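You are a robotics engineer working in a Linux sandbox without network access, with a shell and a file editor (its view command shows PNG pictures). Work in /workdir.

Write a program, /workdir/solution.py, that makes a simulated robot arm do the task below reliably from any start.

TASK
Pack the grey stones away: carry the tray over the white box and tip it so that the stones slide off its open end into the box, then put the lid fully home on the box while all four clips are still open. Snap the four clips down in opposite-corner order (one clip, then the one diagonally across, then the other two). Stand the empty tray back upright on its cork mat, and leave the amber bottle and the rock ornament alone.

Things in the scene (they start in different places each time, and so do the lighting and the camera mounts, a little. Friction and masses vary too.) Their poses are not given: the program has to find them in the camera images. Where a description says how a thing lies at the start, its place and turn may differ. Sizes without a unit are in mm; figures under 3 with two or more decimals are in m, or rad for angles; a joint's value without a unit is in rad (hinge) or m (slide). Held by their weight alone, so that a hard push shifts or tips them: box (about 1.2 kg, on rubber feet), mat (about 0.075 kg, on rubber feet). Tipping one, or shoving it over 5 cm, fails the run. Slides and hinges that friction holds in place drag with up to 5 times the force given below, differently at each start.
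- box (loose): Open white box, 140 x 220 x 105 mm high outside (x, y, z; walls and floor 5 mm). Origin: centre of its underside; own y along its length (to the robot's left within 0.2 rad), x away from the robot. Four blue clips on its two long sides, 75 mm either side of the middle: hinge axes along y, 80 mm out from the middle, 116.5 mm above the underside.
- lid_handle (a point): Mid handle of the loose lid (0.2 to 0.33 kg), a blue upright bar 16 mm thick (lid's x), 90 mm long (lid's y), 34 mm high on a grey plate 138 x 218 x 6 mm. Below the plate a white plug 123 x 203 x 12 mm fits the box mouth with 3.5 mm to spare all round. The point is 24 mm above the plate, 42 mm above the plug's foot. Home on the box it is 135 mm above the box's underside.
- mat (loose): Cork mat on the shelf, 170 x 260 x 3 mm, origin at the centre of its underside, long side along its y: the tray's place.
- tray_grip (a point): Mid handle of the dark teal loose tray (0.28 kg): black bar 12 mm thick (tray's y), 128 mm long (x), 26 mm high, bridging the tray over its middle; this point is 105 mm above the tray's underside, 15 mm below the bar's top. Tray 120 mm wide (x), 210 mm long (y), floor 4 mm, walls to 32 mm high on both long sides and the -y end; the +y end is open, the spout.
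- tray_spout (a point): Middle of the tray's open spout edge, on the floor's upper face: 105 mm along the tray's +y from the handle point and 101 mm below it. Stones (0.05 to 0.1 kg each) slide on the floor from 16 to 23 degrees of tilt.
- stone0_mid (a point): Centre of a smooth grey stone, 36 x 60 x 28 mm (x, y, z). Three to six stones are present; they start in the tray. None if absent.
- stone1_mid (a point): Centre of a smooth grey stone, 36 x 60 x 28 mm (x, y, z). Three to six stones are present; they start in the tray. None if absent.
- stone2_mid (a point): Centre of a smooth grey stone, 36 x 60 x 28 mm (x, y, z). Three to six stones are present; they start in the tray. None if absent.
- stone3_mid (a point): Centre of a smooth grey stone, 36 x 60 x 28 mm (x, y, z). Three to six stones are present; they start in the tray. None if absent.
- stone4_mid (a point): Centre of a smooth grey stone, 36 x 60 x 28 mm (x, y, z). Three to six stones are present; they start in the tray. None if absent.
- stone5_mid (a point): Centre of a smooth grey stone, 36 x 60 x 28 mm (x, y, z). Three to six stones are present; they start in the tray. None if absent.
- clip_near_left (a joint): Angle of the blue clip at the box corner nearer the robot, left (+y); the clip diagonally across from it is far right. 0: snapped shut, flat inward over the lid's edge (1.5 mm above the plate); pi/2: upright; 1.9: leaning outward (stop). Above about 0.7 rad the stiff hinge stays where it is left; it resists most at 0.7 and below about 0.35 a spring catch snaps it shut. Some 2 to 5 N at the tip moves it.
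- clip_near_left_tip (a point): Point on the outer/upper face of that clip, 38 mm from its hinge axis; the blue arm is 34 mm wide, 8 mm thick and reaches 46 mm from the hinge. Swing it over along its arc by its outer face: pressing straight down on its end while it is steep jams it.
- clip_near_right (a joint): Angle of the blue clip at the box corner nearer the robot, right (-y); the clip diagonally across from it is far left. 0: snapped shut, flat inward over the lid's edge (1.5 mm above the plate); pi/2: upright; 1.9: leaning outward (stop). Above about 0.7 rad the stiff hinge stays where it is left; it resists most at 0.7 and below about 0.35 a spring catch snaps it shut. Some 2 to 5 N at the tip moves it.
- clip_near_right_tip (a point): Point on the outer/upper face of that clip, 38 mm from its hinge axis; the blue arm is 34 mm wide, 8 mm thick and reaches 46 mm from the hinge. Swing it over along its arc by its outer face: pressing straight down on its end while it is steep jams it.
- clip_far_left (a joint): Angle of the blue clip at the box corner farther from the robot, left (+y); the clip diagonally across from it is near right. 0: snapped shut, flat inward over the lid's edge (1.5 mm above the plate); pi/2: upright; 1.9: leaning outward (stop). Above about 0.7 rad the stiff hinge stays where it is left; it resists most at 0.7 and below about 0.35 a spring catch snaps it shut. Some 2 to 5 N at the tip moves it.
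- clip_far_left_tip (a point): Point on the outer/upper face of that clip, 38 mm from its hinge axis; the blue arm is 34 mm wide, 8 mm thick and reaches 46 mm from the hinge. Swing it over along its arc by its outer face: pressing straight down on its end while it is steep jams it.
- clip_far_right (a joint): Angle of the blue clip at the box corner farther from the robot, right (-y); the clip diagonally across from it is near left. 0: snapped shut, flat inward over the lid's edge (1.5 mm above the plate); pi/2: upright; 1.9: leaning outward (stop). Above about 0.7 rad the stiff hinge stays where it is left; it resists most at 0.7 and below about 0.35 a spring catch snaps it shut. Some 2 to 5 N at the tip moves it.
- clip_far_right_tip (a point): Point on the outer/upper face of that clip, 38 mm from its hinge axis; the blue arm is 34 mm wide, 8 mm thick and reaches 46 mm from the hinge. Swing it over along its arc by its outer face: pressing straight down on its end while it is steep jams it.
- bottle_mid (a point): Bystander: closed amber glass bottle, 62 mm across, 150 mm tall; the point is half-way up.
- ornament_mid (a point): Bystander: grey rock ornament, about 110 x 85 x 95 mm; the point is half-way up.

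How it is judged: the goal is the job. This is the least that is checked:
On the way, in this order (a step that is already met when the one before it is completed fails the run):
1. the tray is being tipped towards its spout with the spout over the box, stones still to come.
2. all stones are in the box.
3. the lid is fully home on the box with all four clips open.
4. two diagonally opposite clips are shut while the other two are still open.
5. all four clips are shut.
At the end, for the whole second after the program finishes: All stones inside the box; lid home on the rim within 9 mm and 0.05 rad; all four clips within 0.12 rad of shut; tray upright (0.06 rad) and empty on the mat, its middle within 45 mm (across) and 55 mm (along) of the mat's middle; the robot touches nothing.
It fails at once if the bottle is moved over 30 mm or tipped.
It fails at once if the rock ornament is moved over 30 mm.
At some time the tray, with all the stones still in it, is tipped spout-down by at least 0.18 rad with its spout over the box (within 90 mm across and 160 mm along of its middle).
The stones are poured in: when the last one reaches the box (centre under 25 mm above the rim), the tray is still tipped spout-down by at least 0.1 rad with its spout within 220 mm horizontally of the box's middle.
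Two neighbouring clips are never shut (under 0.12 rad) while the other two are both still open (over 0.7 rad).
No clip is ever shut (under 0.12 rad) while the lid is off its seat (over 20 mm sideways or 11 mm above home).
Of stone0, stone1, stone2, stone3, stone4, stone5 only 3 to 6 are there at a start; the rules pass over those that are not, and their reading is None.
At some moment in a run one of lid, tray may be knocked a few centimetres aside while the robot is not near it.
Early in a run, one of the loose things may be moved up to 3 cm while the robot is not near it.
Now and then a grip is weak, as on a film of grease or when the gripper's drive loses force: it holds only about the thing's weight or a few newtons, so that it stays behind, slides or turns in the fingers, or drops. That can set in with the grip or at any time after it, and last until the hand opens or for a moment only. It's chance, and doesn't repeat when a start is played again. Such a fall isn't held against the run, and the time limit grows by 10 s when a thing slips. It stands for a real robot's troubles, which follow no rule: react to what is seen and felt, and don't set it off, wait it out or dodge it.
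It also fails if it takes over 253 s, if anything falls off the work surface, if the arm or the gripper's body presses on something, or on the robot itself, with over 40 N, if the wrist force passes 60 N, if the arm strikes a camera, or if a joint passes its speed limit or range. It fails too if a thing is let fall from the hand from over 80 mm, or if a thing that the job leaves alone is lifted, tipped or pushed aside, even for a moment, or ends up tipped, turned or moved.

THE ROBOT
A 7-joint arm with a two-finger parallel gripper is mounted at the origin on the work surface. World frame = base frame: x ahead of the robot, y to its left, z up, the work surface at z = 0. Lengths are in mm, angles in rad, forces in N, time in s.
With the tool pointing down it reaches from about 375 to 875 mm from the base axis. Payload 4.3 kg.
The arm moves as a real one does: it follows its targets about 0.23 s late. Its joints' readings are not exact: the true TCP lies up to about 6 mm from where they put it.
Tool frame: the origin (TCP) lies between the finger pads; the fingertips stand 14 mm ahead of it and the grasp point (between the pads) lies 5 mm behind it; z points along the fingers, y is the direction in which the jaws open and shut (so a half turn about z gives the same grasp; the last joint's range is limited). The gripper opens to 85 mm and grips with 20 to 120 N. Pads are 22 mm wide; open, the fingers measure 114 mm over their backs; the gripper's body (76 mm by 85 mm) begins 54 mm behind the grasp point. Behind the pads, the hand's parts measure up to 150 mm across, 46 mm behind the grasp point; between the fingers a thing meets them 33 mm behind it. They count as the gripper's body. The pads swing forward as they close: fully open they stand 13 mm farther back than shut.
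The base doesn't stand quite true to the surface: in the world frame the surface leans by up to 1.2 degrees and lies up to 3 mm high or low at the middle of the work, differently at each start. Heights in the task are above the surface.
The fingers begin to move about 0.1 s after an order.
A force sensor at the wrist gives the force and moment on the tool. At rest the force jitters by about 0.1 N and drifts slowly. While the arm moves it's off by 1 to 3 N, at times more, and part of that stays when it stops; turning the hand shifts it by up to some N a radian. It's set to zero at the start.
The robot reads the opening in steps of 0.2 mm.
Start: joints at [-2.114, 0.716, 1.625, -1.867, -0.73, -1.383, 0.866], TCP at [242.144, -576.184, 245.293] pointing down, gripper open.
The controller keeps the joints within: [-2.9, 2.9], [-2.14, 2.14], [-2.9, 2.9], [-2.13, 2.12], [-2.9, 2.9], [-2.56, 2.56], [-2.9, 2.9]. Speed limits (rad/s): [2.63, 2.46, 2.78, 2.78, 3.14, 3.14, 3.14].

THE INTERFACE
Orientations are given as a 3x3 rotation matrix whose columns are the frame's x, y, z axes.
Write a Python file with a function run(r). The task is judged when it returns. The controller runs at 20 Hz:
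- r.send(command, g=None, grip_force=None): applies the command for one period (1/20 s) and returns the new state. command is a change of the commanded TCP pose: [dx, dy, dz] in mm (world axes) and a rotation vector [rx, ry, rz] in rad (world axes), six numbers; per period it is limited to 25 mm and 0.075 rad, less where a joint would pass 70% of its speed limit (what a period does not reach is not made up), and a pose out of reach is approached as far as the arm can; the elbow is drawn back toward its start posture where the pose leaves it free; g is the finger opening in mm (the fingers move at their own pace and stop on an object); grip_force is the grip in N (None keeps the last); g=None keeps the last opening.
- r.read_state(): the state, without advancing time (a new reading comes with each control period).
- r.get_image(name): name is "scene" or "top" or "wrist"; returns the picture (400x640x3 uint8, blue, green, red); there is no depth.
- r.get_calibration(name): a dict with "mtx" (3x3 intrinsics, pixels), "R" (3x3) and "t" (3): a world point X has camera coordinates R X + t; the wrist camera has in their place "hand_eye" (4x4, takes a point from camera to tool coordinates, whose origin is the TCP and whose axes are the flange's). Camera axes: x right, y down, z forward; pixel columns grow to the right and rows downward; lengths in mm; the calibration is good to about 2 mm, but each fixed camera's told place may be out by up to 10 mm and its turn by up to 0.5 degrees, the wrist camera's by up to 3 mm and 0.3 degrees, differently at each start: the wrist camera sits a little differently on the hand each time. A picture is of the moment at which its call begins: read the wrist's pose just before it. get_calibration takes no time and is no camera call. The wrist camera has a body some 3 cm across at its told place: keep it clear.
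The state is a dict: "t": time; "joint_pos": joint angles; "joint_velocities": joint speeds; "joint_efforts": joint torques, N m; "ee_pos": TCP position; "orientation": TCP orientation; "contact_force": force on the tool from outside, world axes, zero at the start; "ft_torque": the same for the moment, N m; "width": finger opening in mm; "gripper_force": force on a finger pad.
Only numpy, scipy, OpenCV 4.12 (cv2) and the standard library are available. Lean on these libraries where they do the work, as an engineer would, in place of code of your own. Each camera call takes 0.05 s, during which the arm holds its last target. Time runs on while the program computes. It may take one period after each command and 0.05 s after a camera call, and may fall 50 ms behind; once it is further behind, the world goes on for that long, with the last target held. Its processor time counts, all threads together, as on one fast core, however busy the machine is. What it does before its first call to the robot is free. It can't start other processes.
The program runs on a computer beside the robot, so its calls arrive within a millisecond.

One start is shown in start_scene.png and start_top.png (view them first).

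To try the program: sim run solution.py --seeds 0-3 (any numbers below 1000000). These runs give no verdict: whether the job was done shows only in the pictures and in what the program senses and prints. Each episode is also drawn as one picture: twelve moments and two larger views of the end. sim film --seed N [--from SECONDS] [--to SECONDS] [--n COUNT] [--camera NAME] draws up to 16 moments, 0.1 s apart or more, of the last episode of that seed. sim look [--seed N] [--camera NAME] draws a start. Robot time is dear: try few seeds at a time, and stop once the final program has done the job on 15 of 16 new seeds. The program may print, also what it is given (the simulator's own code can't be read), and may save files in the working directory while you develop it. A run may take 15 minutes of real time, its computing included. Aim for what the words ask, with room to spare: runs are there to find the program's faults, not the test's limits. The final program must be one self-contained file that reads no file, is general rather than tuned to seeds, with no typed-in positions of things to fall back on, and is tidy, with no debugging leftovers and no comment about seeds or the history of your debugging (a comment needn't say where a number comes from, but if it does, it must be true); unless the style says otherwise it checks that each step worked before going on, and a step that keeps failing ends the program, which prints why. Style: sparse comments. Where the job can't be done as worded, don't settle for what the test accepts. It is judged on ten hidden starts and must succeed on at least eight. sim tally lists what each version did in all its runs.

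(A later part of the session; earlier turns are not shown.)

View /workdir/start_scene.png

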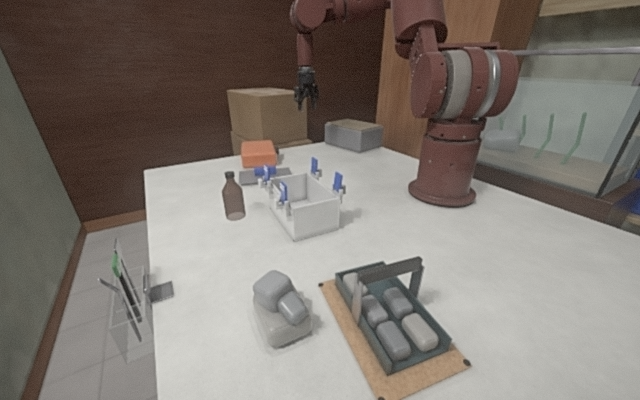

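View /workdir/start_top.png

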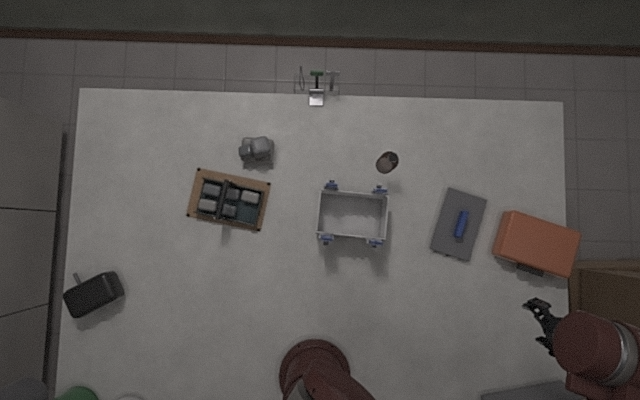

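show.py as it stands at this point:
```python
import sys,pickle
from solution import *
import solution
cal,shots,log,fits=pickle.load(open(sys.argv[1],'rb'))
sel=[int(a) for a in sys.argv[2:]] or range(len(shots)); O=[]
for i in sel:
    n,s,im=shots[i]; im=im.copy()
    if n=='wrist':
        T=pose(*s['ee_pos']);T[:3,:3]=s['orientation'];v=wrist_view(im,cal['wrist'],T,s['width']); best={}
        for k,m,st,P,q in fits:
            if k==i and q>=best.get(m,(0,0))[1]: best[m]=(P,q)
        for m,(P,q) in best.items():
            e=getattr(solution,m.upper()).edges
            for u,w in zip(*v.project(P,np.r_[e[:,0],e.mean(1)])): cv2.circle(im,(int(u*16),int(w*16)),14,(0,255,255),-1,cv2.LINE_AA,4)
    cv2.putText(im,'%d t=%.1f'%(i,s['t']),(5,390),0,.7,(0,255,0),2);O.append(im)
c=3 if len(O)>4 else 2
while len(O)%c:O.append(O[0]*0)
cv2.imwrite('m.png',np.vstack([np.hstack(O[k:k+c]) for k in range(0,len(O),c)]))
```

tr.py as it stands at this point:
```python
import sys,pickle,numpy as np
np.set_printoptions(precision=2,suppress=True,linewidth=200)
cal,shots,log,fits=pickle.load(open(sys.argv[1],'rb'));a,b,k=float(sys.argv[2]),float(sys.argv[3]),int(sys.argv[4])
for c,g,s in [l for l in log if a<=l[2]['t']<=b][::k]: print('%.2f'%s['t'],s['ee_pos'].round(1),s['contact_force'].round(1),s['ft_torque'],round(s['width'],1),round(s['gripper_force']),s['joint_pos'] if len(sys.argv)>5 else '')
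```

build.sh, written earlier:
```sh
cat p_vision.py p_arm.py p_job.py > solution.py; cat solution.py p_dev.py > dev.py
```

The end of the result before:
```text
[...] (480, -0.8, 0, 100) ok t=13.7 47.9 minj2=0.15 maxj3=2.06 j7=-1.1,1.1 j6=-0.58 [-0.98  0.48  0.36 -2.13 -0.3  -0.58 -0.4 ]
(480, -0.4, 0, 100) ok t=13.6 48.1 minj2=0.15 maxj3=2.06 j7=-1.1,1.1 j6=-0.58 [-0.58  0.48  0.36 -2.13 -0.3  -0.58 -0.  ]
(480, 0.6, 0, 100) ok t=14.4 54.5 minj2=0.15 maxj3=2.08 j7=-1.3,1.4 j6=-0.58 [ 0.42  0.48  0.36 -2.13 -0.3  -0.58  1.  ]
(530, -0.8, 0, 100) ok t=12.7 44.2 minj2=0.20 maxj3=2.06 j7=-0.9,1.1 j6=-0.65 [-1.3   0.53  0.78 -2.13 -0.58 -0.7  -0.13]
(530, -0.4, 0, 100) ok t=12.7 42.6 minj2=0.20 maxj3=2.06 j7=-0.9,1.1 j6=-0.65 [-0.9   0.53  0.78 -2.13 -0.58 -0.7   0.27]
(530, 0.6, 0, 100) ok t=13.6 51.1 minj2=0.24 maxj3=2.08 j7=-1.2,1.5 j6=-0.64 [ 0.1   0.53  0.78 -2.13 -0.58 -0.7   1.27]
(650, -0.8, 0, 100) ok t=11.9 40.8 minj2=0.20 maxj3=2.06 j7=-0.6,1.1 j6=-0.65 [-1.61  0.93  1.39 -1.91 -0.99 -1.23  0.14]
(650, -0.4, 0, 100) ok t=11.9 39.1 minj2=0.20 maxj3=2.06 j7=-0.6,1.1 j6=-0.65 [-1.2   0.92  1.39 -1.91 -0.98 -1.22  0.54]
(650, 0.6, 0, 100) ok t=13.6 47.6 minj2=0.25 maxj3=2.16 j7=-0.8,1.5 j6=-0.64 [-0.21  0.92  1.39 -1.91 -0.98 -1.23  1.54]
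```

```bash
cd /workdir; sed -i 's/\[:2\]) > 570/[:2]) > 590/' p_arm.py; sh build.sh; sim run dev.py --seeds 3; python3 show.py d/r_17883.pkl
```

View /workdir/m.png

```text
seed 3: ran (104.66 s, 0.76 s of it while the program computed)
  peaks (forces smoothed over 0.04 s; joint_speed as a share of its limit): {'wrist_N': 59.55, 'joint_speed': 0.41}
  printed:
    Traceback (most recent call last):
      File "/workdir/dev.py", line 630, in run
        try: _run(rec)
             ~~~~^^^^^
      File "/workdir/dev.py", line 602, in run
        job.clips()
        ~~~~~~~~~^^
      File "/workdir/dev.py", line 589, in clips
        arm.follow(arc, 30)
        ~~~~~~~~~~^^^^^^^^^
      File "/workdir/dev.py", line 407, in follow
        raise StepFailed("the hand met something in its way")
    program.StepFailed: the hand met something in its way
    d/r_17883.pkl
       fit 1 5.8 box [590.9    96.8    -0.2    -0.004  -0.008   0.05 ] 0.75
    [1.7000000000000002, 1.55, 1.55, 1.75]
       fit 2 9.7 mat [ 417.1   -245.5     -7.5      0.008   -0.011   -0.187] 0.88
       fit 2 9.7 tray [ 420.8   -238.7     -3.6      0.018   -0.01    -0.233] 0.68
       fit 2 9.7 tray [ 419.7   -240.      -5.6     -0.007    0.007    2.914] 0.57
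       fit 3 17.9 tray [ 421.5   -238.7     11.6      0.013   -0.015   -0.232] 0.75
       fit 4 24.6 tray [596.9   -47.8   180.5     0.001  -0.009   0.051] 0.82
       fit 4 24.6 box [588.6   100.7    -0.9    -0.002  -0.013   0.051] 0.68
       fit 6 31.0 tray [597.    -39.    178.4    -0.564  -0.01    0.052] 0.8
       fit 7 39.7 tray [ 418.1   -245.6     30.5      0.007   -0.014   -0.188] 0.79
    True 0.5834200321375844
       fit 8 47.0 mat [ 415.8   -242.9     -6.1      0.012   -0.013   -0.188] 0.57
       fit 8 47.0 tray [ 396.    -183.2     -4.4      0.021   -0.004   -0.212] 0.64
       fit 8 47.0 tray [ 394.4   -191.4     -4.4     -0.021    0.003    2.929] 0.48
       fit 9 50.9 box [590.6    97.     -0.5    -0.003  -0.007   0.05 ] 0.77
    [1.7000000000000002, 1.55, 1.6, 1.75]
       fit 10 55.7 lid [345.5   270.1    -5.9    -0.005  -0.019   1.38 ] 0.77
       fit 11 66.0 lid [348.3   270.6     7.4     0.01    0.024  -1.762] 0.76
       fit 12 73.6 lid [590.5    97.9   179.1     0.001  -0.026   0.053] 0.83
    True 8.162811546675016
       fit 14 82.6 lid [589.5    88.8    96.9    -0.032  -0.016   0.049] 0.69
    True 5.563580701747327
seed 3 drawn, picture: /workdir/pics/film_6_3.png
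1 run
```

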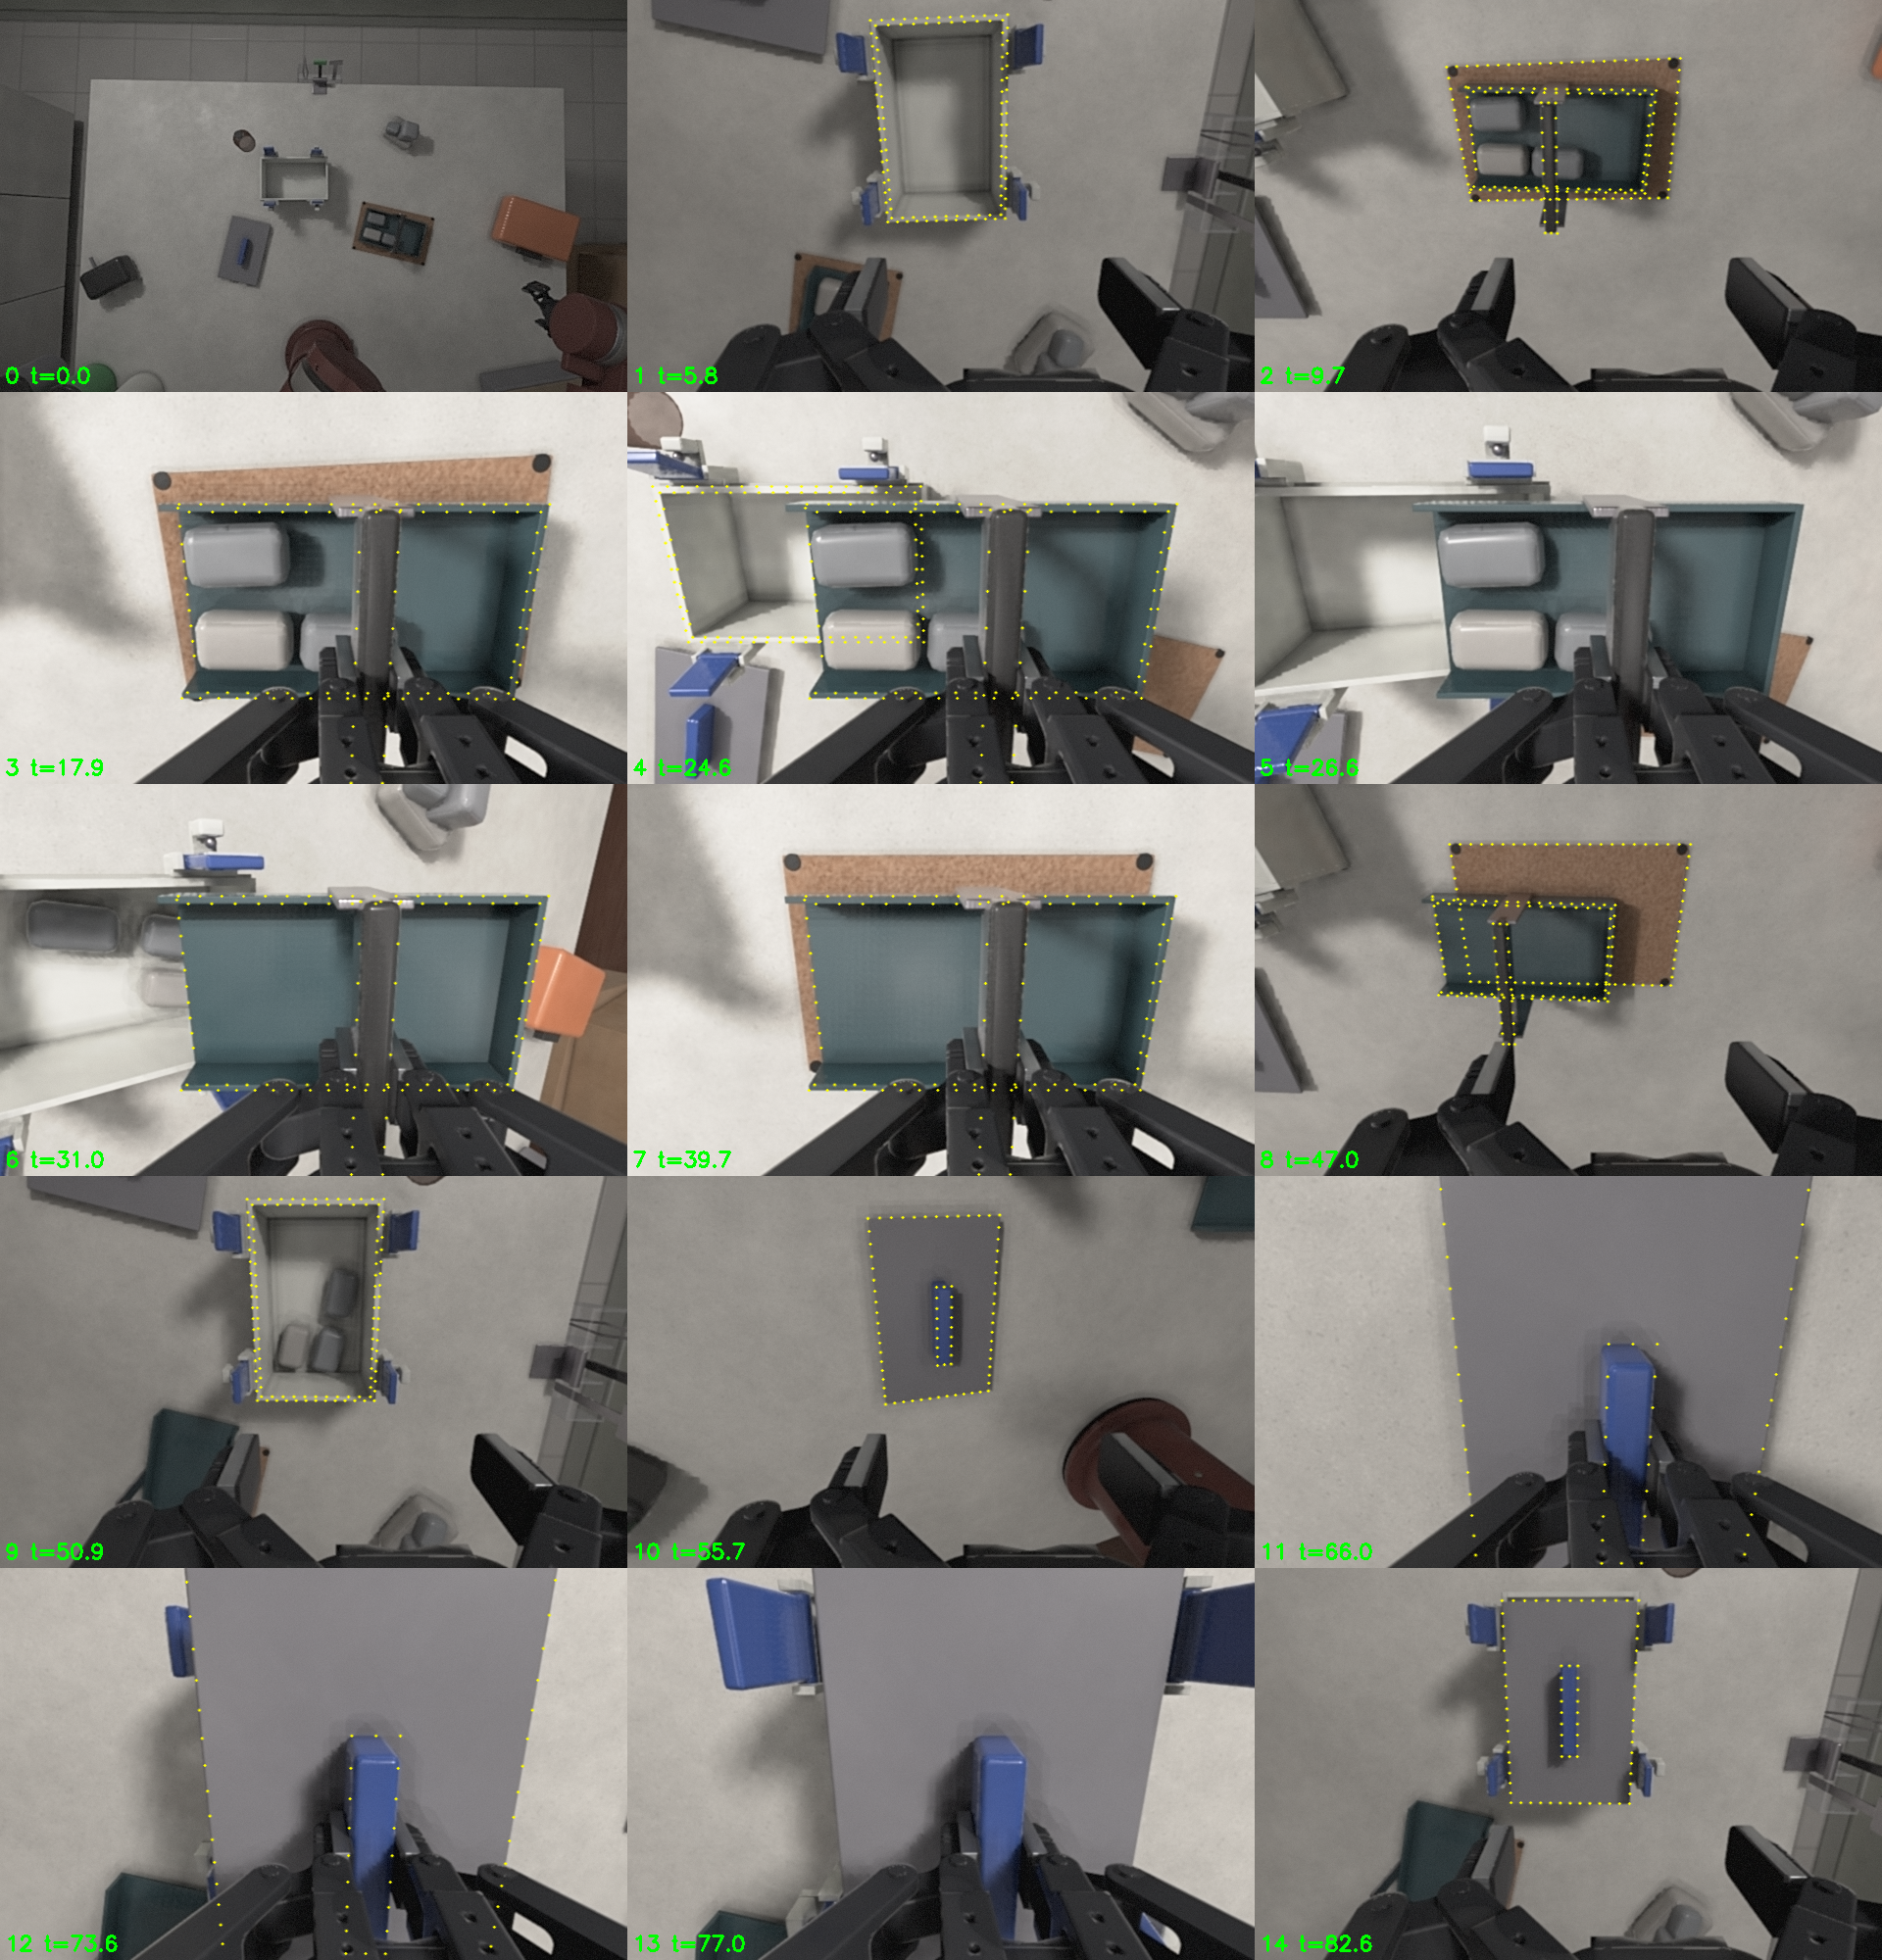

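```bash
cd /workdir; f=d/r_17883.pkl; python3 tr.py $f 14 19 6; echo; python3 tr.py $f 26 32 6;echo; python3 tr.py $f 42.3 47 3; echo; python3 tr.py $f 78.4 80 1; echo; python3 tr.py $f 86.5 105 3
```

```bash
cd /workdir; sim film --seed 3 --from 88 --to 104.6 --n 12 --camera wrist
```

```text
14.00 [ 419.1 -241.   137.5] [-0.7  0.3  0.1] [0.   0.02 0.  ] 50.1 0 
14.30 [ 418.3 -241.6  136.7] [-0.1 -0.1 -0.3] [-0.01  0.01 -0.  ] 50.1 0 
14.60 [ 418.6 -240.8  136.7] [-0.5 -0.1 -0.5] [-0.01  0.02  0.01] 50.1 0 
14.90 [ 418.7 -240.8  135.9] [-0.7 -0.4 -0.3] [-0.    0.02 -0.  ] 50.1 0 
15.20 [ 418.5 -240.   123.6] [-0.1 -0.   0.5] [-0.01  0.01 -0.01] 50.1 0 
15.50 [ 418.6 -239.7  104.9] [ 0.6  0.3 -0. ] [ 0.    0.01 -0.  ] 50.1 0 
15.80 [ 418.9 -239.9   97.1] [ 0.3 -0.1 -0.3] [-0.01  0.01  0.  ] 50.1 0 
16.10 [ 419.1 -240.6   97.1] [ 0.1  0.  -0.6] [-0.    0.01  0.  ] 50.1 0 
16.40 [ 419.1 -240.1   96.7] [-0.4 -0.4 -0.3] [-0.01  0.   -0.01] 44.1 0 
16.70 [ 419.7 -240.5   96.8] [-6.8  8.5 23.6] [1.28 1.17 0.05] 10.7 98 
17.00 [ 419.7 -240.5   96.8] [-6.6  8.8 23.2] [1.34 1.16 0.05] 10.7 98 
17.30 [ 419.5 -240.   103.7] [ 0.1 -0.3 -6.1] [-0.06  0.07  0.02] 10.7 97 
17.60 [ 420.2 -241.   112. ] [ 0.1  0.2 -5.2] [-0.1   0.04  0.02] 10.7 97 
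17.90 [ 419.5 -240.6  111.9] [-0.2 -0.1 -5.4] [-0.07  0.02 -0.  ] 10.7 97 
18.25 [ 418.2 -239.7  114.8] [ 0.9  0.3 -6.4] [-0.1   0.04 -0.03] 10.7 97 
18.55 [ 419.7 -240.2  156.2] [ 1.7  1.1 -5.9] [-0.09  0.01 -0.02] 10.7 97 
18.85 [ 420.8 -240.7  219.3] [-1.3 -0.7 -4.9] [-0.07  0.01 -0.02] 10.7 97 

26.00 [594.3 -13.7 243.4] [-0.   0.5 -5.9] [0.36 0.01 0.02] 10.7 98 
26.30 [594.4 -15.2 243.3] [ 0.1  0.3 -5.4] [ 0.35 -0.01 -0.  ] 10.7 98 
26.60 [594.  -15.7 242.4] [ 0.2 -0.  -4.9] [ 0.33 -0.01  0.01] 10.7 98 
26.95 [594.3 -13.5 242.9] [ 0.3 -0.1 -5.5] [ 0.37 -0.    0.01] 10.7 98 
27.25 [594.2 -15.9 243.7] [-0.1  0.  -5.6] [0.32 0.01 0.01] 10.7 98 
27.55 [594.3 -10.9 245.6] [-0.3  0.5 -6.3] [0.44 0.01 0.03] 10.7 97 
27.85 [593.  -10.6 246.9] [ 0.1 -0.5 -5.3] [ 0.46  0.   -0.01] 10.7 97 
28.15 [592.7  -7.9 249.6] [ 0.5 -0.2 -6.2] [0.55 0.01 0.01] 10.7 97 
28.45 [593.6  -4.6 253.1] [ 0.5  0.4 -5.6] [0.63 0.01 0.01] 10.7 97 
28.75 [593.5  -1.2 255.9] [ 0.7 -0.2 -5.3] [0.64 0.   0.01] 10.7 97 
29.05 [593.4   2.2 258.3] [ 0.1 -0.2 -3.9] [ 0.59 -0.    0.01] 10.7 98 
29.35 [593.2   5.4 260.3] [ 0.2 -0.6 -2.9] [0.67 0.03 0.01] 10.7 100 
29.65 [593.    8.2 261.8] [ 0.  -0.1 -3.8] [0.72 0.03 0.01] 10.7 100 
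29.95 [592.9  10.4 262.9] [ 0.3 -0.1 -2.7] [0.74 0.03 0.02] 10.7 100 
30.25 [592.9  11.5 263.4] [-0.1 -0.  -2.9] [0.75 0.03 0.01] 10.7 99 
30.55 [592.6  10.5 263.3] [ 0.2 -0.7 -3.4] [0.75 0.03 0.02] 10.7 99 
30.85 [593.1  13.6 263.8] [-0.   0.  -2.9] [0.77 0.02 0.01] 10.7 99 
31.20 [593.4  12.3 263.9] [-0.   0.5 -2.8] [0.78 0.03 0.01] 10.7 99 
31.50 [594.3   6.7 265.1] [-0.   1.8 -3.3] [0.78 0.04 0.01] 10.7 99 
31.80 [594.9 -13.5 274.7] [-0.6  0.5 -3.4] [0.54 0.   0.01] 10.7 100 

42.30 [ 417.3 -248.1   97.8] [-0.1 -0.1 -2.8] [ 0.02  0.   -0.01] 10.7 99 
42.45 [ 417.3 -248.2   96.8] [-2.6  6.5 47.6] [1.55 0.28 0.02] 10.7 107 
42.60 [ 417.3 -248.1   96.7] [-2.3  3.3 59.5] [ 1.05  0.1  -0.01] 10.7 109 
42.75 [ 417.3 -248.2   96.7] [-7.1  6.8 54.6] [1.64 0.98 0.01] 10.7 109 
42.90 [ 417.3 -248.2   96.6] [0.3 0.1 0.5] [-0.01 -0.01 -0.01] 16.5 0 
43.05 [ 417.3 -248.1   96.6] [-0.2 -0.1  0. ] [0.   0.01 0.  ] 38.9 0 
43.20 [ 417.3 -248.1   96.6] [ 0.1  0.2 -0.1] [0.   0.01 0.01] 50.1 0 
43.35 [ 417.3 -247.9   96.6] [-0.2  0.2 -0.4] [ 0.01 -0.   -0.01] 50.1 0 
43.50 [ 414.6 -246.9   99.9] [-0.4 -0.6 -1.3] [-0.    0.01  0.  ] 50.1 0 
43.65 [ 414.2 -245.8  119.9] [ 1.4 -1.2 -0.1] [0.   0.01 0.  ] 50.1 0 
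43.80 [ 416.4 -247.   154.9] [-0.9 -0.3 -1.3] [-0.    0.01 -0.01] 50.1 0 
43.95 [ 418.  -248.4  189.8] [-1.  -1.8 -0.7] [ 0.    0.01 -0.01] 50.1 0 
44.10 [ 419.  -249.1  208.7] [0.  0.3 0.3] [ 0.01 -0.   -0.  ] 63.0 0 
44.25 [ 415.8 -250.4  217.2] [-1.3  0.4 -0.7] [ 0.03  0.04 -0.  ] 83.4 0 
44.40 [ 422.3 -260.   238.9] [0.9 0.7 0.1] [-0.02 -0.01 -0.01] 85.1 0 
44.55 [ 435.2 -273.3  266.4] [-1.   0.3  0.4] [-0.04 -0.08 -0.  ] 85.1 0 
44.70 [ 443.9 -284.7  285.1] [ 0.5 -1.3 -0.3] [-0.08 -0.13 -0.01] 85.1 0 
44.85 [ 444.4 -288.   290.6] [-0.4 -0.5 -0.2] [-0.06 -0.06  0.01] 85.1 0 
45.00 [ 446.  -289.8  293.3] [-0.2  0.1 -0.2] [-0.08 -0.11 -0.01] 85.1 0 
45.15 [ 445.8 -289.7  293.1] [-0.1 -0.1 -0.9] [-0.07 -0.1   0.  ] 85.1 0 
45.30 [ 445.5 -289.6  293.2] [ 0.1 -0.1 -0.4] [-0.06 -0.1   0.  ] 85.1 0 
45.45 [ 445.5 -289.6  293.4] [-0.2  0.4 -0.2] [-0.06 -0.1  -0.  ] 85.1 0 
45.60 [ 444.3 -290.2  293. ] [-0.5  0.   0.1] [-0.07 -0.1  -0.01] 85.1 0 
45.75 [ 442.5 -290.2  292.4] [-0.2  0.   0.1] [-0.05 -0.1   0.  ] 85.1 0 
45.90 [ 442.2 -290.7  293. ] [-0.4 -0.2 -0.1] [-0.06 -0.11  0.  ] 85.1 0 
46.05 [ 442.1 -291.   293.8] [ 0.1 -0.1  0. ] [-0.06 -0.11 -0.  ] 85.1 0 
46.20 [ 442.  -290.8  293.3] [-0.1  0.1  0.1] [-0.06 -0.1   0.01] 85.1 0 
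46.35 [ 441.8 -290.8  292.4] [-0.2  0.2 -0.2] [-0.06 -0.1  -0.  ] 85.1 0 
46.50 [ 441.8 -290.8  292.2] [ 0.3 -0.  -0.2] [-0.07 -0.1   0.  ] 85.1 0 
46.65 [ 441.8 -290.8  292.3] [-0.1 -0.1 -0. ] [-0.06 -0.11  0.  ] 85.1 0 
46.80 [ 441.8 -290.7  292.3] [-0.  -0.1 -0.5] [-0.06 -0.11  0.  ] 85.1 0 
46.95 [ 441.8 -290.8  292.2] [ 0.  -0.3 -0.3] [-0.07 -0.11 -0.01] 85.1 0 

78.41 [590.3  95.2 143.5] [-0.6 -0.  -3.2] [ 0.03 -0.03  0.  ] 15.0 58 
78.46 [590.3  95.2 143.2] [-0.7  0.1 -3.4] [ 0.03 -0.02  0.  ] 15.0 58 
78.51 [590.3  95.2 142.7] [-0.4 -0.3 -2.9] [ 0.03 -0.02  0.  ] 15.0 58 
78.56 [590.3  95.1 142.3] [-0.1 -0.2 -3.2] [ 0.03 -0.02  0.01] 15.0 58 
78.61 [590.3  95.2 141.9] [-0.3  0.2 -2.9] [ 0.02 -0.02  0.01] 15.0 58 
78.66 [590.3  95.2 141.6] [-0.2 -0.2 -2.4] [ 0.02 -0.04  0.01] 15.0 58 
78.71 [590.3  95.2 141.2] [-0.2  0.2 -0.7] [-0.09 -0.06 -0.01] 15.0 59 
78.76 [590.4  95.2 140.8] [-0.8  0.5  1.6] [-0.21 -0.09 -0.02] 15.0 59 
78.81 [590.4  95.2 140.5] [-1.6  0.7  3.3] [-0.33 -0.11 -0.06] 15.0 59 
78.86 [590.5  95.3 140.1] [-1.8  1.1  4.8] [-0.43 -0.11 -0.08] 15.0 59 
78.91 [590.5  95.3 139.8] [-2.3  1.6  6.4] [-0.55 -0.14 -0.1 ] 15.0 60 
78.96 [590.5  95.3 139.6] [-1.   1.2  4.8] [-0.47 -0.29 -0.01] 15.0 60 
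79.01 [590.5  95.3 139.6] [-1.3  1.1  5.2] [-0.48 -0.3  -0.  ] 15.0 60 
79.06 [590.5  95.3 139.6] [-1.2  1.4  5.2] [-0.47 -0.29  0.  ] 15.0 60 
79.11 [590.5  95.3 139.6] [-1.4  1.3  5.3] [-0.46 -0.3   0.  ] 15.0 60 
79.16 [590.5  95.3 139.6] [-1.4  1.3  5.1] [-0.46 -0.3   0.  ] 15.0 60 
79.21 [590.5  95.3 139.6] [-1.2  1.4  5. ] [-0.46 -0.28  0.  ] 15.0 60 
79.26 [590.5  95.3 139.6] [-1.2  1.4  5.1] [-0.47 -0.3  -0.02] 15.0 60 
79.31 [590.5  95.3 139.5] [-0.3 -0.2  0.2] [-0.  0. -0.] 21.0 0 
79.36 [590.5  95.3 139.5] [-0.2 -0.1  0. ] [ 0.01 -0.01  0.01] 28.4 0 
79.41 [590.4  95.3 139.5] [-0.5 -0.1  0.3] [ 0.01 -0.    0.  ] 35.8 0 
79.46 [590.5  95.3 139.5] [-0.6 -0.  -0. ] [ 0.01 -0.01  0.01] 43.3 0 
79.51 [590.4  95.3 139.5] [-0.4 -0.  -0. ] [ 0.01 -0.    0.  ] 49.4 0 
79.56 [590.4  95.3 139.5] [-0.4 -0.   0.2] [ 0.01 -0.01 -0.  ] 50.1 0 
79.61 [590.5  95.3 139.5] [-0.4 -0.2  0.1] [-0.  0.  0.] 50.1 0 
79.66 [590.4  95.3 139.5] [-0.4 -0.1  0.1] [ 0.01 -0.    0.01] 50.1 0 
79.71 [590.5  95.3 139.5] [-0.3  0.2  0.2] [ 0.01 -0.01  0.  ] 50.1 0 
79.76 [590.5  95.3 139.5] [-0.1 -0.1  0.1] [0.01 0.01 0.01] 50.1 0 
79.81 [590.4  95.3 139.5] [-0.  -0.2  0.1] [ 0. -0. -0.] 50.1 0 
79.86 [590.   95.5 139.7] [ 0.4 -0.4 -0. ] [-0.02 -0.01 -0.  ] 50.1 0 
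79.91 [588.7  96.  141. ] [ 0.6 -0.3 -0.7] [ 0.02 -0.04  0.01] 50.1 0 
79.96 [586.3  96.  144.2] [-0.4 -0.6 -0.6] [ 0.01  0.01 -0.  ] 50.1 0 

86.51 [589.7  96.  209.3] [-0.2  0.6  0.8] [0.01 0.01 0.  ] 0.0 0 
86.66 [589.9  96.  193.9] [-0.1 -0.  -1.2] [0.01 0.   0.  ] 0.0 0 
86.81 [588.8  96.1 177.7] [-0.  -0.3 -0.3] [-0.01  0.01  0.01] 0.0 0 
86.96 [588.7  97.8 168.4] [ 0.2 -0.3 -0.3] [ 0.01  0.01 -0.  ] 0.0 0 
87.11 [589.5  98.3 167. ] [-0.2  0.  -0.2] [ 0.01 -0.    0.01] 0.0 0 
87.26 [590.1  98.1 166.9] [0.3 0.2 0.2] [-0. -0.  0.] 0.0 0 
87.41 [589.9  97.6 166.6] [ 0.  -0.3 -0. ] [0.01 0.   0.01] 0.0 0 
87.56 [589.8  97.5 166.5] [0.  0.  0.1] [0.   0.01 0.  ] 0.0 0 
87.71 [589.9  97.5 166.5] [-0.1  0.1 -0.4] [ 0.    0.02 -0.  ] 0.0 0 
87.86 [589.9  97.6 166.4] [ 0.   0.2 -0.1] [ 0.    0.01 -0.  ] 0.0 0 
88.01 [590.   97.7 165.5] [-0.1  0.1 -0.1] [ 0.01 -0.    0.01] 0.0 0 
88.16 [589.8  97.7 164.2] [-1.8 -0.9 19.7] [-0.34  0.28 -0.01] -0.0 10 
88.31 [589.9  97.7 164.1] [-6.1 -2.8 29.9] [-0.72  1.14 -0.02] 0.0 15 
88.46 [589.9  97.7 164.1] [-6.1 -2.8 29.8] [-0.72  1.14 -0.02] 0.0 15 
88.61 [589.9  97.7 164.1] [-6.2 -2.8 29.9] [-0.72  1.15 -0.01] 0.0 15 
88.76 [587.6  98.3 166.5] [ 1.   0.  -0.5] [ 0.02 -0.01  0.  ] 0.0 0 
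88.91 [585.6  99.2 183.8] [-0.7  1.8  0.5] [-0.    0.02  0.  ] 0.0 0 
89.06 [589.8 101.7 199.5] [ 0.8 -0.2  0.4] [-0.01 -0.04 -0.01] 0.0 0 
89.21 [573.7 109.8 200.5] [-0.5 -1.1  1. ] [-0.01 -0.03  0.  ] 0.0 0 
89.36 [549.6 121.5 199.3] [ 0.1 -0.1  0.1] [ 0.01  0.06 -0.01] 0.0 0 
89.51 [539.6 132.3 201.2] [-0.4  0.4  0.8] [ 0.02  0.   -0.  ] 0.0 0 
89.66 [530.6 140.4 200.4] [ 0.5 -0.3 -0.3] [ 0.01  0.   -0.  ] 0.0 0 
89.81 [520.  142.9 198.7] [ 0.  -0.1 -0.6] [0.   0.02 0.  ] 0.0 0 
89.96 [511.4 147.1 199.3] [ 0.3 -0.3  0. ] [ 0.    0.   -0.01] 0.0 0 
90.11 [503.2 151.6 199.7] [ 0.2  0.7 -0.2] [0.02 0.01 0.01] 0.0 0 
90.26 [495.2 155.5 199.8] [-0.6 -0.2  0.4] [-0.  0.  0.] 0.0 0 
90.41 [487.  159.4 199.7] [ 0.1 -0.3  0.6] [0.01 0.01 0.  ] 0.0 0 
90.56 [479.5 162.6 199.9] [-0.2 -0.3  0.3] [-0.    0.01 -0.  ] 0.0 0 
90.71 [473.2 165.4 200.1] [-0.3 -0.5  0.2] [0.01 0.03 0.  ] 0.0 0 
90.86 [470.6 166.9 200.1] [-0.   0.2  0.4] [ 0.    0.01 -0.  ] 0.0 0 
91.01 [470.4 167.7 200. ] [-0.3  0.2 -0.1] [0.   0.01 0.  ] 0.0 0 
91.16 [470.4 167.  199.9] [-0.3  0.1  0.1] [0.01 0.01 0.  ] 0.0 0 
91.31 [470.6 166.2 199.7] [-0.2  0.  -0.1] [-0.  0. -0.] 0.0 0 
91.46 [470.4 167.2 196.5] [-0.3  0.8  0.4] [ 0.01  0.01 -0.  ] 0.0 0 
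91.61 [470.3 166.7 186.5] [ 0.8  0.1 -0.4] [-0.01  0.01 -0.  ] 0.0 0 
91.76 [469.6 166.8 174.6] [-1.4 -0.2  0.2] [0.01 0.01 0.  ] 0.0 0 
91.91 [468.9 166.8 165.4] [-0.1 -0.   0.4] [ 0.    0.02 -0.  ] 0.0 0 
92.06 [469.  167.4 162.2] [-0.4  0.3  0.3] [0.02 0.01 0.01] 0.0 0 
92.21 [469.7 167.5 162.1] [-0.2 -0.2  0.3] [ 0.01  0.01 -0.  ] 0.0 0 
92.36 [470.1 166.4 162.1] [-0.2  0.2 -0.3] [0.01 0.   0.  ] 0.0 0 
92.51 [470.2 166.2 162.1] [ 0.3 -0.  -0.3] [0.01 0.   0.  ] 0.0 0 
92.66 [470.  166.7 161.9] [-0.1  0.3 -0. ] [0.02 0.01 0.  ] 0.0 0 
92.81 [469.8 166.8 161.6] [ 0.1  0.4 -0.3] [0.   0.01 0.01] 0.0 0 
92.96 [469.9 166.8 161.6] [-0.1 -0.3 -0.2] [0.01 0.02 0.  ] 0.0 0 
93.11 [472.5 166.8 163.8] [-0.1  0.1  0.1] [ 0.01  0.02 -0.  ] 0.0 0 
93.26 [477.7 167.3 166.8] [-0.5 -0.1 -0.5] [ 0.01  0.   -0.  ] 0.0 0 
93.41 [481.8 167.5 168.8] [-1.4  0.4 -0.2] [-0.    0.03  0.  ] 0.0 0 
93.56 [486.5 167.6 170.2] [-2.4  1.  -0.3] [0.06 0.5  0.01] 0.0 1 
93.71 [491.7 168.3 170.9] [-2.6 -3.1  1.9] [-0.56  0.48 -0.03] 0.0 1 
93.86 [498.9 168.4 170.9] [-2.5 -1.8  1.2] [-0.34  0.43 -0.02] 0.0 2 
94.01 [505.7 168.9 169.7] [-0.4 -2.6  5.4] [-0.64  0.16 -0.04] 0.0 2 
94.16 [511.8 169.8 167.3] [-1.5 -1.1  3.5] [-0.38  0.26 -0.03] -0.0 1 
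94.31 [517.2 170.9 164. ] [-1.4 -2.   3.2] [-0.33  0.13 -0.03] -0.0 1 
94.46 [521.7 170.  160.1] [-1.4  3.9  4.1] [0.55 0.25 0.05] -0.0 2 
94.61 [524.7 167.2 155.8] [-2.5  5.1  7.2] [0.92 0.27 0.05] 0.0 3 
94.76 [527.7 166.9 151.9] [0.9 2.6 6.6] [ 0.42 -0.24  0.02] 0.0 2 
94.91 [529.4 166.9 148.5] [1.1 1.2 5.7] [ 0.25 -0.35  0.02] -0.0 2 
95.06 [530.4 166.8 145.9] [1.4 1.7 5.3] [ 0.22 -0.42  0.01] -0.0 2 
95.21 [530.9 167.2 144.5] [ 0.9 -2.4  4. ] [-0.49 -0.23 -0.02] -0.0 2 
95.36 [531.  168.2 144.2] [-0.3 -3.1  2.2] [-0.6   0.19 -0.03] -0.0 1 
95.51 [531.1 169.3 144.2] [-1.9 -3.1  2.3] [-0.58  0.24 -0.03] -0.0 1 
95.66 [531.2 169.5 144.3] [-2.3 -1.5  0.4] [-0.25  0.32 -0.02] -0.0 1 
95.81 [529.3 169.8 154.7] [ 0.1 -1.3  0.2] [0.   0.03 0.  ] 0.0 0 
95.96 [531.5 172.3 181.8] [-0.9  0.2 -0.4] [0.01 0.01 0.  ] 0.0 0 
96.11 [535.2 170.9 200.2] [-0.3  1.3  0.4] [0.03 0.03 0.  ] 0.0 0 
96.26 [543.3 163.1 202.3] [-2.  -0.7  0.3] [0.04 0.1  0.  ] 0.0 0 
96.41 [572.1 146.4 201.6] [-0.2  2.4  1.1] [ 0.04  0.03 -0.01] 0.0 0 
96.56 [610.6 120.8 201. ] [0.3 0.6 1.1] [0.03 0.01 0.  ] 0.0 0 
96.71 [650.7  88.2 200.6] [-0.8  0.5  1.3] [ 0.01 -0.02  0.  ] 0.0 0 
96.86 [684.   56.2 199.9] [ 1.3 -0.4 -0.5] [-0.03 -0.03  0.  ] 0.0 0 
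97.01 [703.2  35.3 199. ] [ 1.4 -0.5 -0.1] [-0.06 -0.05  0.01] 0.0 0 
97.16 [708.1  30.4 200.9] [0.4 0.6 0.3] [-0.01  0.01 -0.  ] 0.0 0 
97.31 [711.2  30.5 205.5] [-0.2 -0.3 -0.1] [ 0.01 -0.    0.  ] 0.0 0 
97.46 [709.9  29.8 203.9] [-0.2  0.2  0.8] [0.01 0.01 0.  ] 0.0 0 
97.61 [709.   28.9 201.7] [-0.   0.8 -0.2] [0.01 0.01 0.  ] 0.0 0 
97.76 [709.3  28.6 201.6] [-0.  -0.2  0.1] [0.01 0.01 0.  ] 0.0 0 
97.91 [709.3  28.7 201.9] [-0.1  0.1  0.1] [ 0.01  0.01 -0.01] 0.0 0 
98.06 [709.3  28.6 201.8] [0.1 0.4 0.3] [0.   0.   0.01] 0.0 0 
98.21 [709.3  28.6 201.7] [0.  0.1 0.2] [ 0.01  0.01 -0.  ] 0.0 0 
98.36 [709.3  28.6 201.7] [ 0.3  0.  -0.3] [0.01 0.01 0.  ] 0.0 0 
98.51 [709.3  28.6 201.7] [0.3 0.3 0.1] [ 0.01  0.   -0.  ] 0.0 0 
98.66 [709.3  28.6 201.7] [-0.1  0.2 -0.2] [0.01 0.01 0.  ] 0.0 0 
98.81 [709.3  28.6 201.7] [-0.   0.1 -0.1] [ 0.  0. -0.] 0.0 0 
98.96 [709.3  28.6 201.7] [ 0.  -0.  -0.3] [ 0.01  0.   -0.01] 0.0 0 
99.11 [709.3  28.6 201.7] [ 0.1  0.3 -0.1] [0.01 0.01 0.01] 0.0 0 
99.26 [709.3  28.6 201.7] [ 0.2  0.2 -0.1] [ 0.   -0.   -0.01] 0.0 0 
99.41 [709.3  28.6 201.7] [-0.1  0.2 -0. ] [0.01 0.   0.  ] 0.0 0 
99.56 [709.4  28.6 201.4] [-0.1  0.3  0. ] [-0.    0.01  0.01] 0.0 0 
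99.71 [709.3  28.1 197.6] [ 0.8  0.4 -0.3] [ 0.01 -0.01 -0.  ] 0.0 0 
99.86 [707.9  27.  187.6] [0.  0.  0.7] [-0.    0.01 -0.  ] 0.0 0 
100.01 [708.5  28.5 175.9] [ 0.2 -0.2 -0.4] [ 0.01  0.01 -0.01] 0.0 0 
100.16 [708.4  28.4 167. ] [ 0.4  0.1 -0.2] [0.02 0.01 0.  ] 0.0 0 
100.31 [708.8  28.  163.9] [-0.4  0.2 -0.2] [ 0.  0. -0.] 0.0 0 
100.46 [710.3  29.3 164.7] [-0.3 -0.2  0.2] [ 0.01 -0.    0.01] 0.0 0 
100.61 [710.7  29.8 164.5] [-0.3  0.3  0.2] [ 0.02 -0.   -0.01] 0.0 0 
100.76 [709.7  28.9 163.9] [-0.3  0.2 -0.1] [0.01 0.01 0.  ] 0.0 0 
100.91 [709.5  28.9 163.8] [-0.   0.4 -0.1] [0.01 0.01 0.  ] 0.0 0 
101.06 [709.4  28.7 163.8] [-0.3 -0.2 -0.1] [ 0.01 -0.   -0.  ] 0.0 0 
101.21 [709.   28.7 164. ] [-0.1  0.2 -0.4] [0.01 0.   0.  ] 0.0 0 
101.36 [707.6  28.8 164.6] [-0.   0.2 -0.3] [ 0.01 -0.01 -0.  ] 0.0 0 
101.51 [705.3  28.6 164.8] [ 0.3  0.3 -0.1] [ 0.01 -0.    0.  ] 0.0 0 
101.66 [702.7  27.4 167.4] [ 0.2  0.  -0. ] [ 0.01 -0.01  0.  ] 0.0 0 
101.81 [697.4  26.8 170.7] [ 0.3  0.2 -0.4] [ 0.02 -0.    0.  ] 0.0 0 
101.96 [691.8  26.4 172.6] [ 0.3 -0.2  0.6] [0.01 0.   0.  ] 0.0 0 
102.11 [686.2  26.9 173.1] [ 2.5 -0.5 -0.8] [-0.07 -0.42 -0.  ] 0.0 1 
102.26 [680.1  26.7 172.9] [ 2.5 -0.6  1.9] [-0.17 -0.39  0.02] 0.0 1 
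102.41 [673.6  26.5 171.5] [ 1.5 -0.9  3.1] [-0.18 -0.26  0.02] 0.0 1 
102.56 [667.4  26.4 168.9] [ 1.3 -1.   4. ] [-0.16 -0.16  0.01] 0.0 1 
102.71 [661.2  26.6 165.1] [ 0.6 -1.4  2.6] [-0.34 -0.14  0.01] 0.0 1 
102.86 [656.3  26.5 161.1] [-0.5 -0.3  6.1] [-0.04  0.12  0.  ] -0.0 2 
103.01 [653.8  26.4 158.1] [-1.8  0.9 10.1] [0.08 0.31 0.  ] -0.0 3 
103.16 [651.5  26.2 155.2] [-2.   1.6 11.2] [ 0.31  0.57 -0.01] -0.0 4 
103.31 [649.9  26.1 152.2] [-7.5  2.1 30.5] [ 0.27  1.62 -0.01] -0.0 12
```

```text
picture: /workdir/pics/part_0_3.png
```

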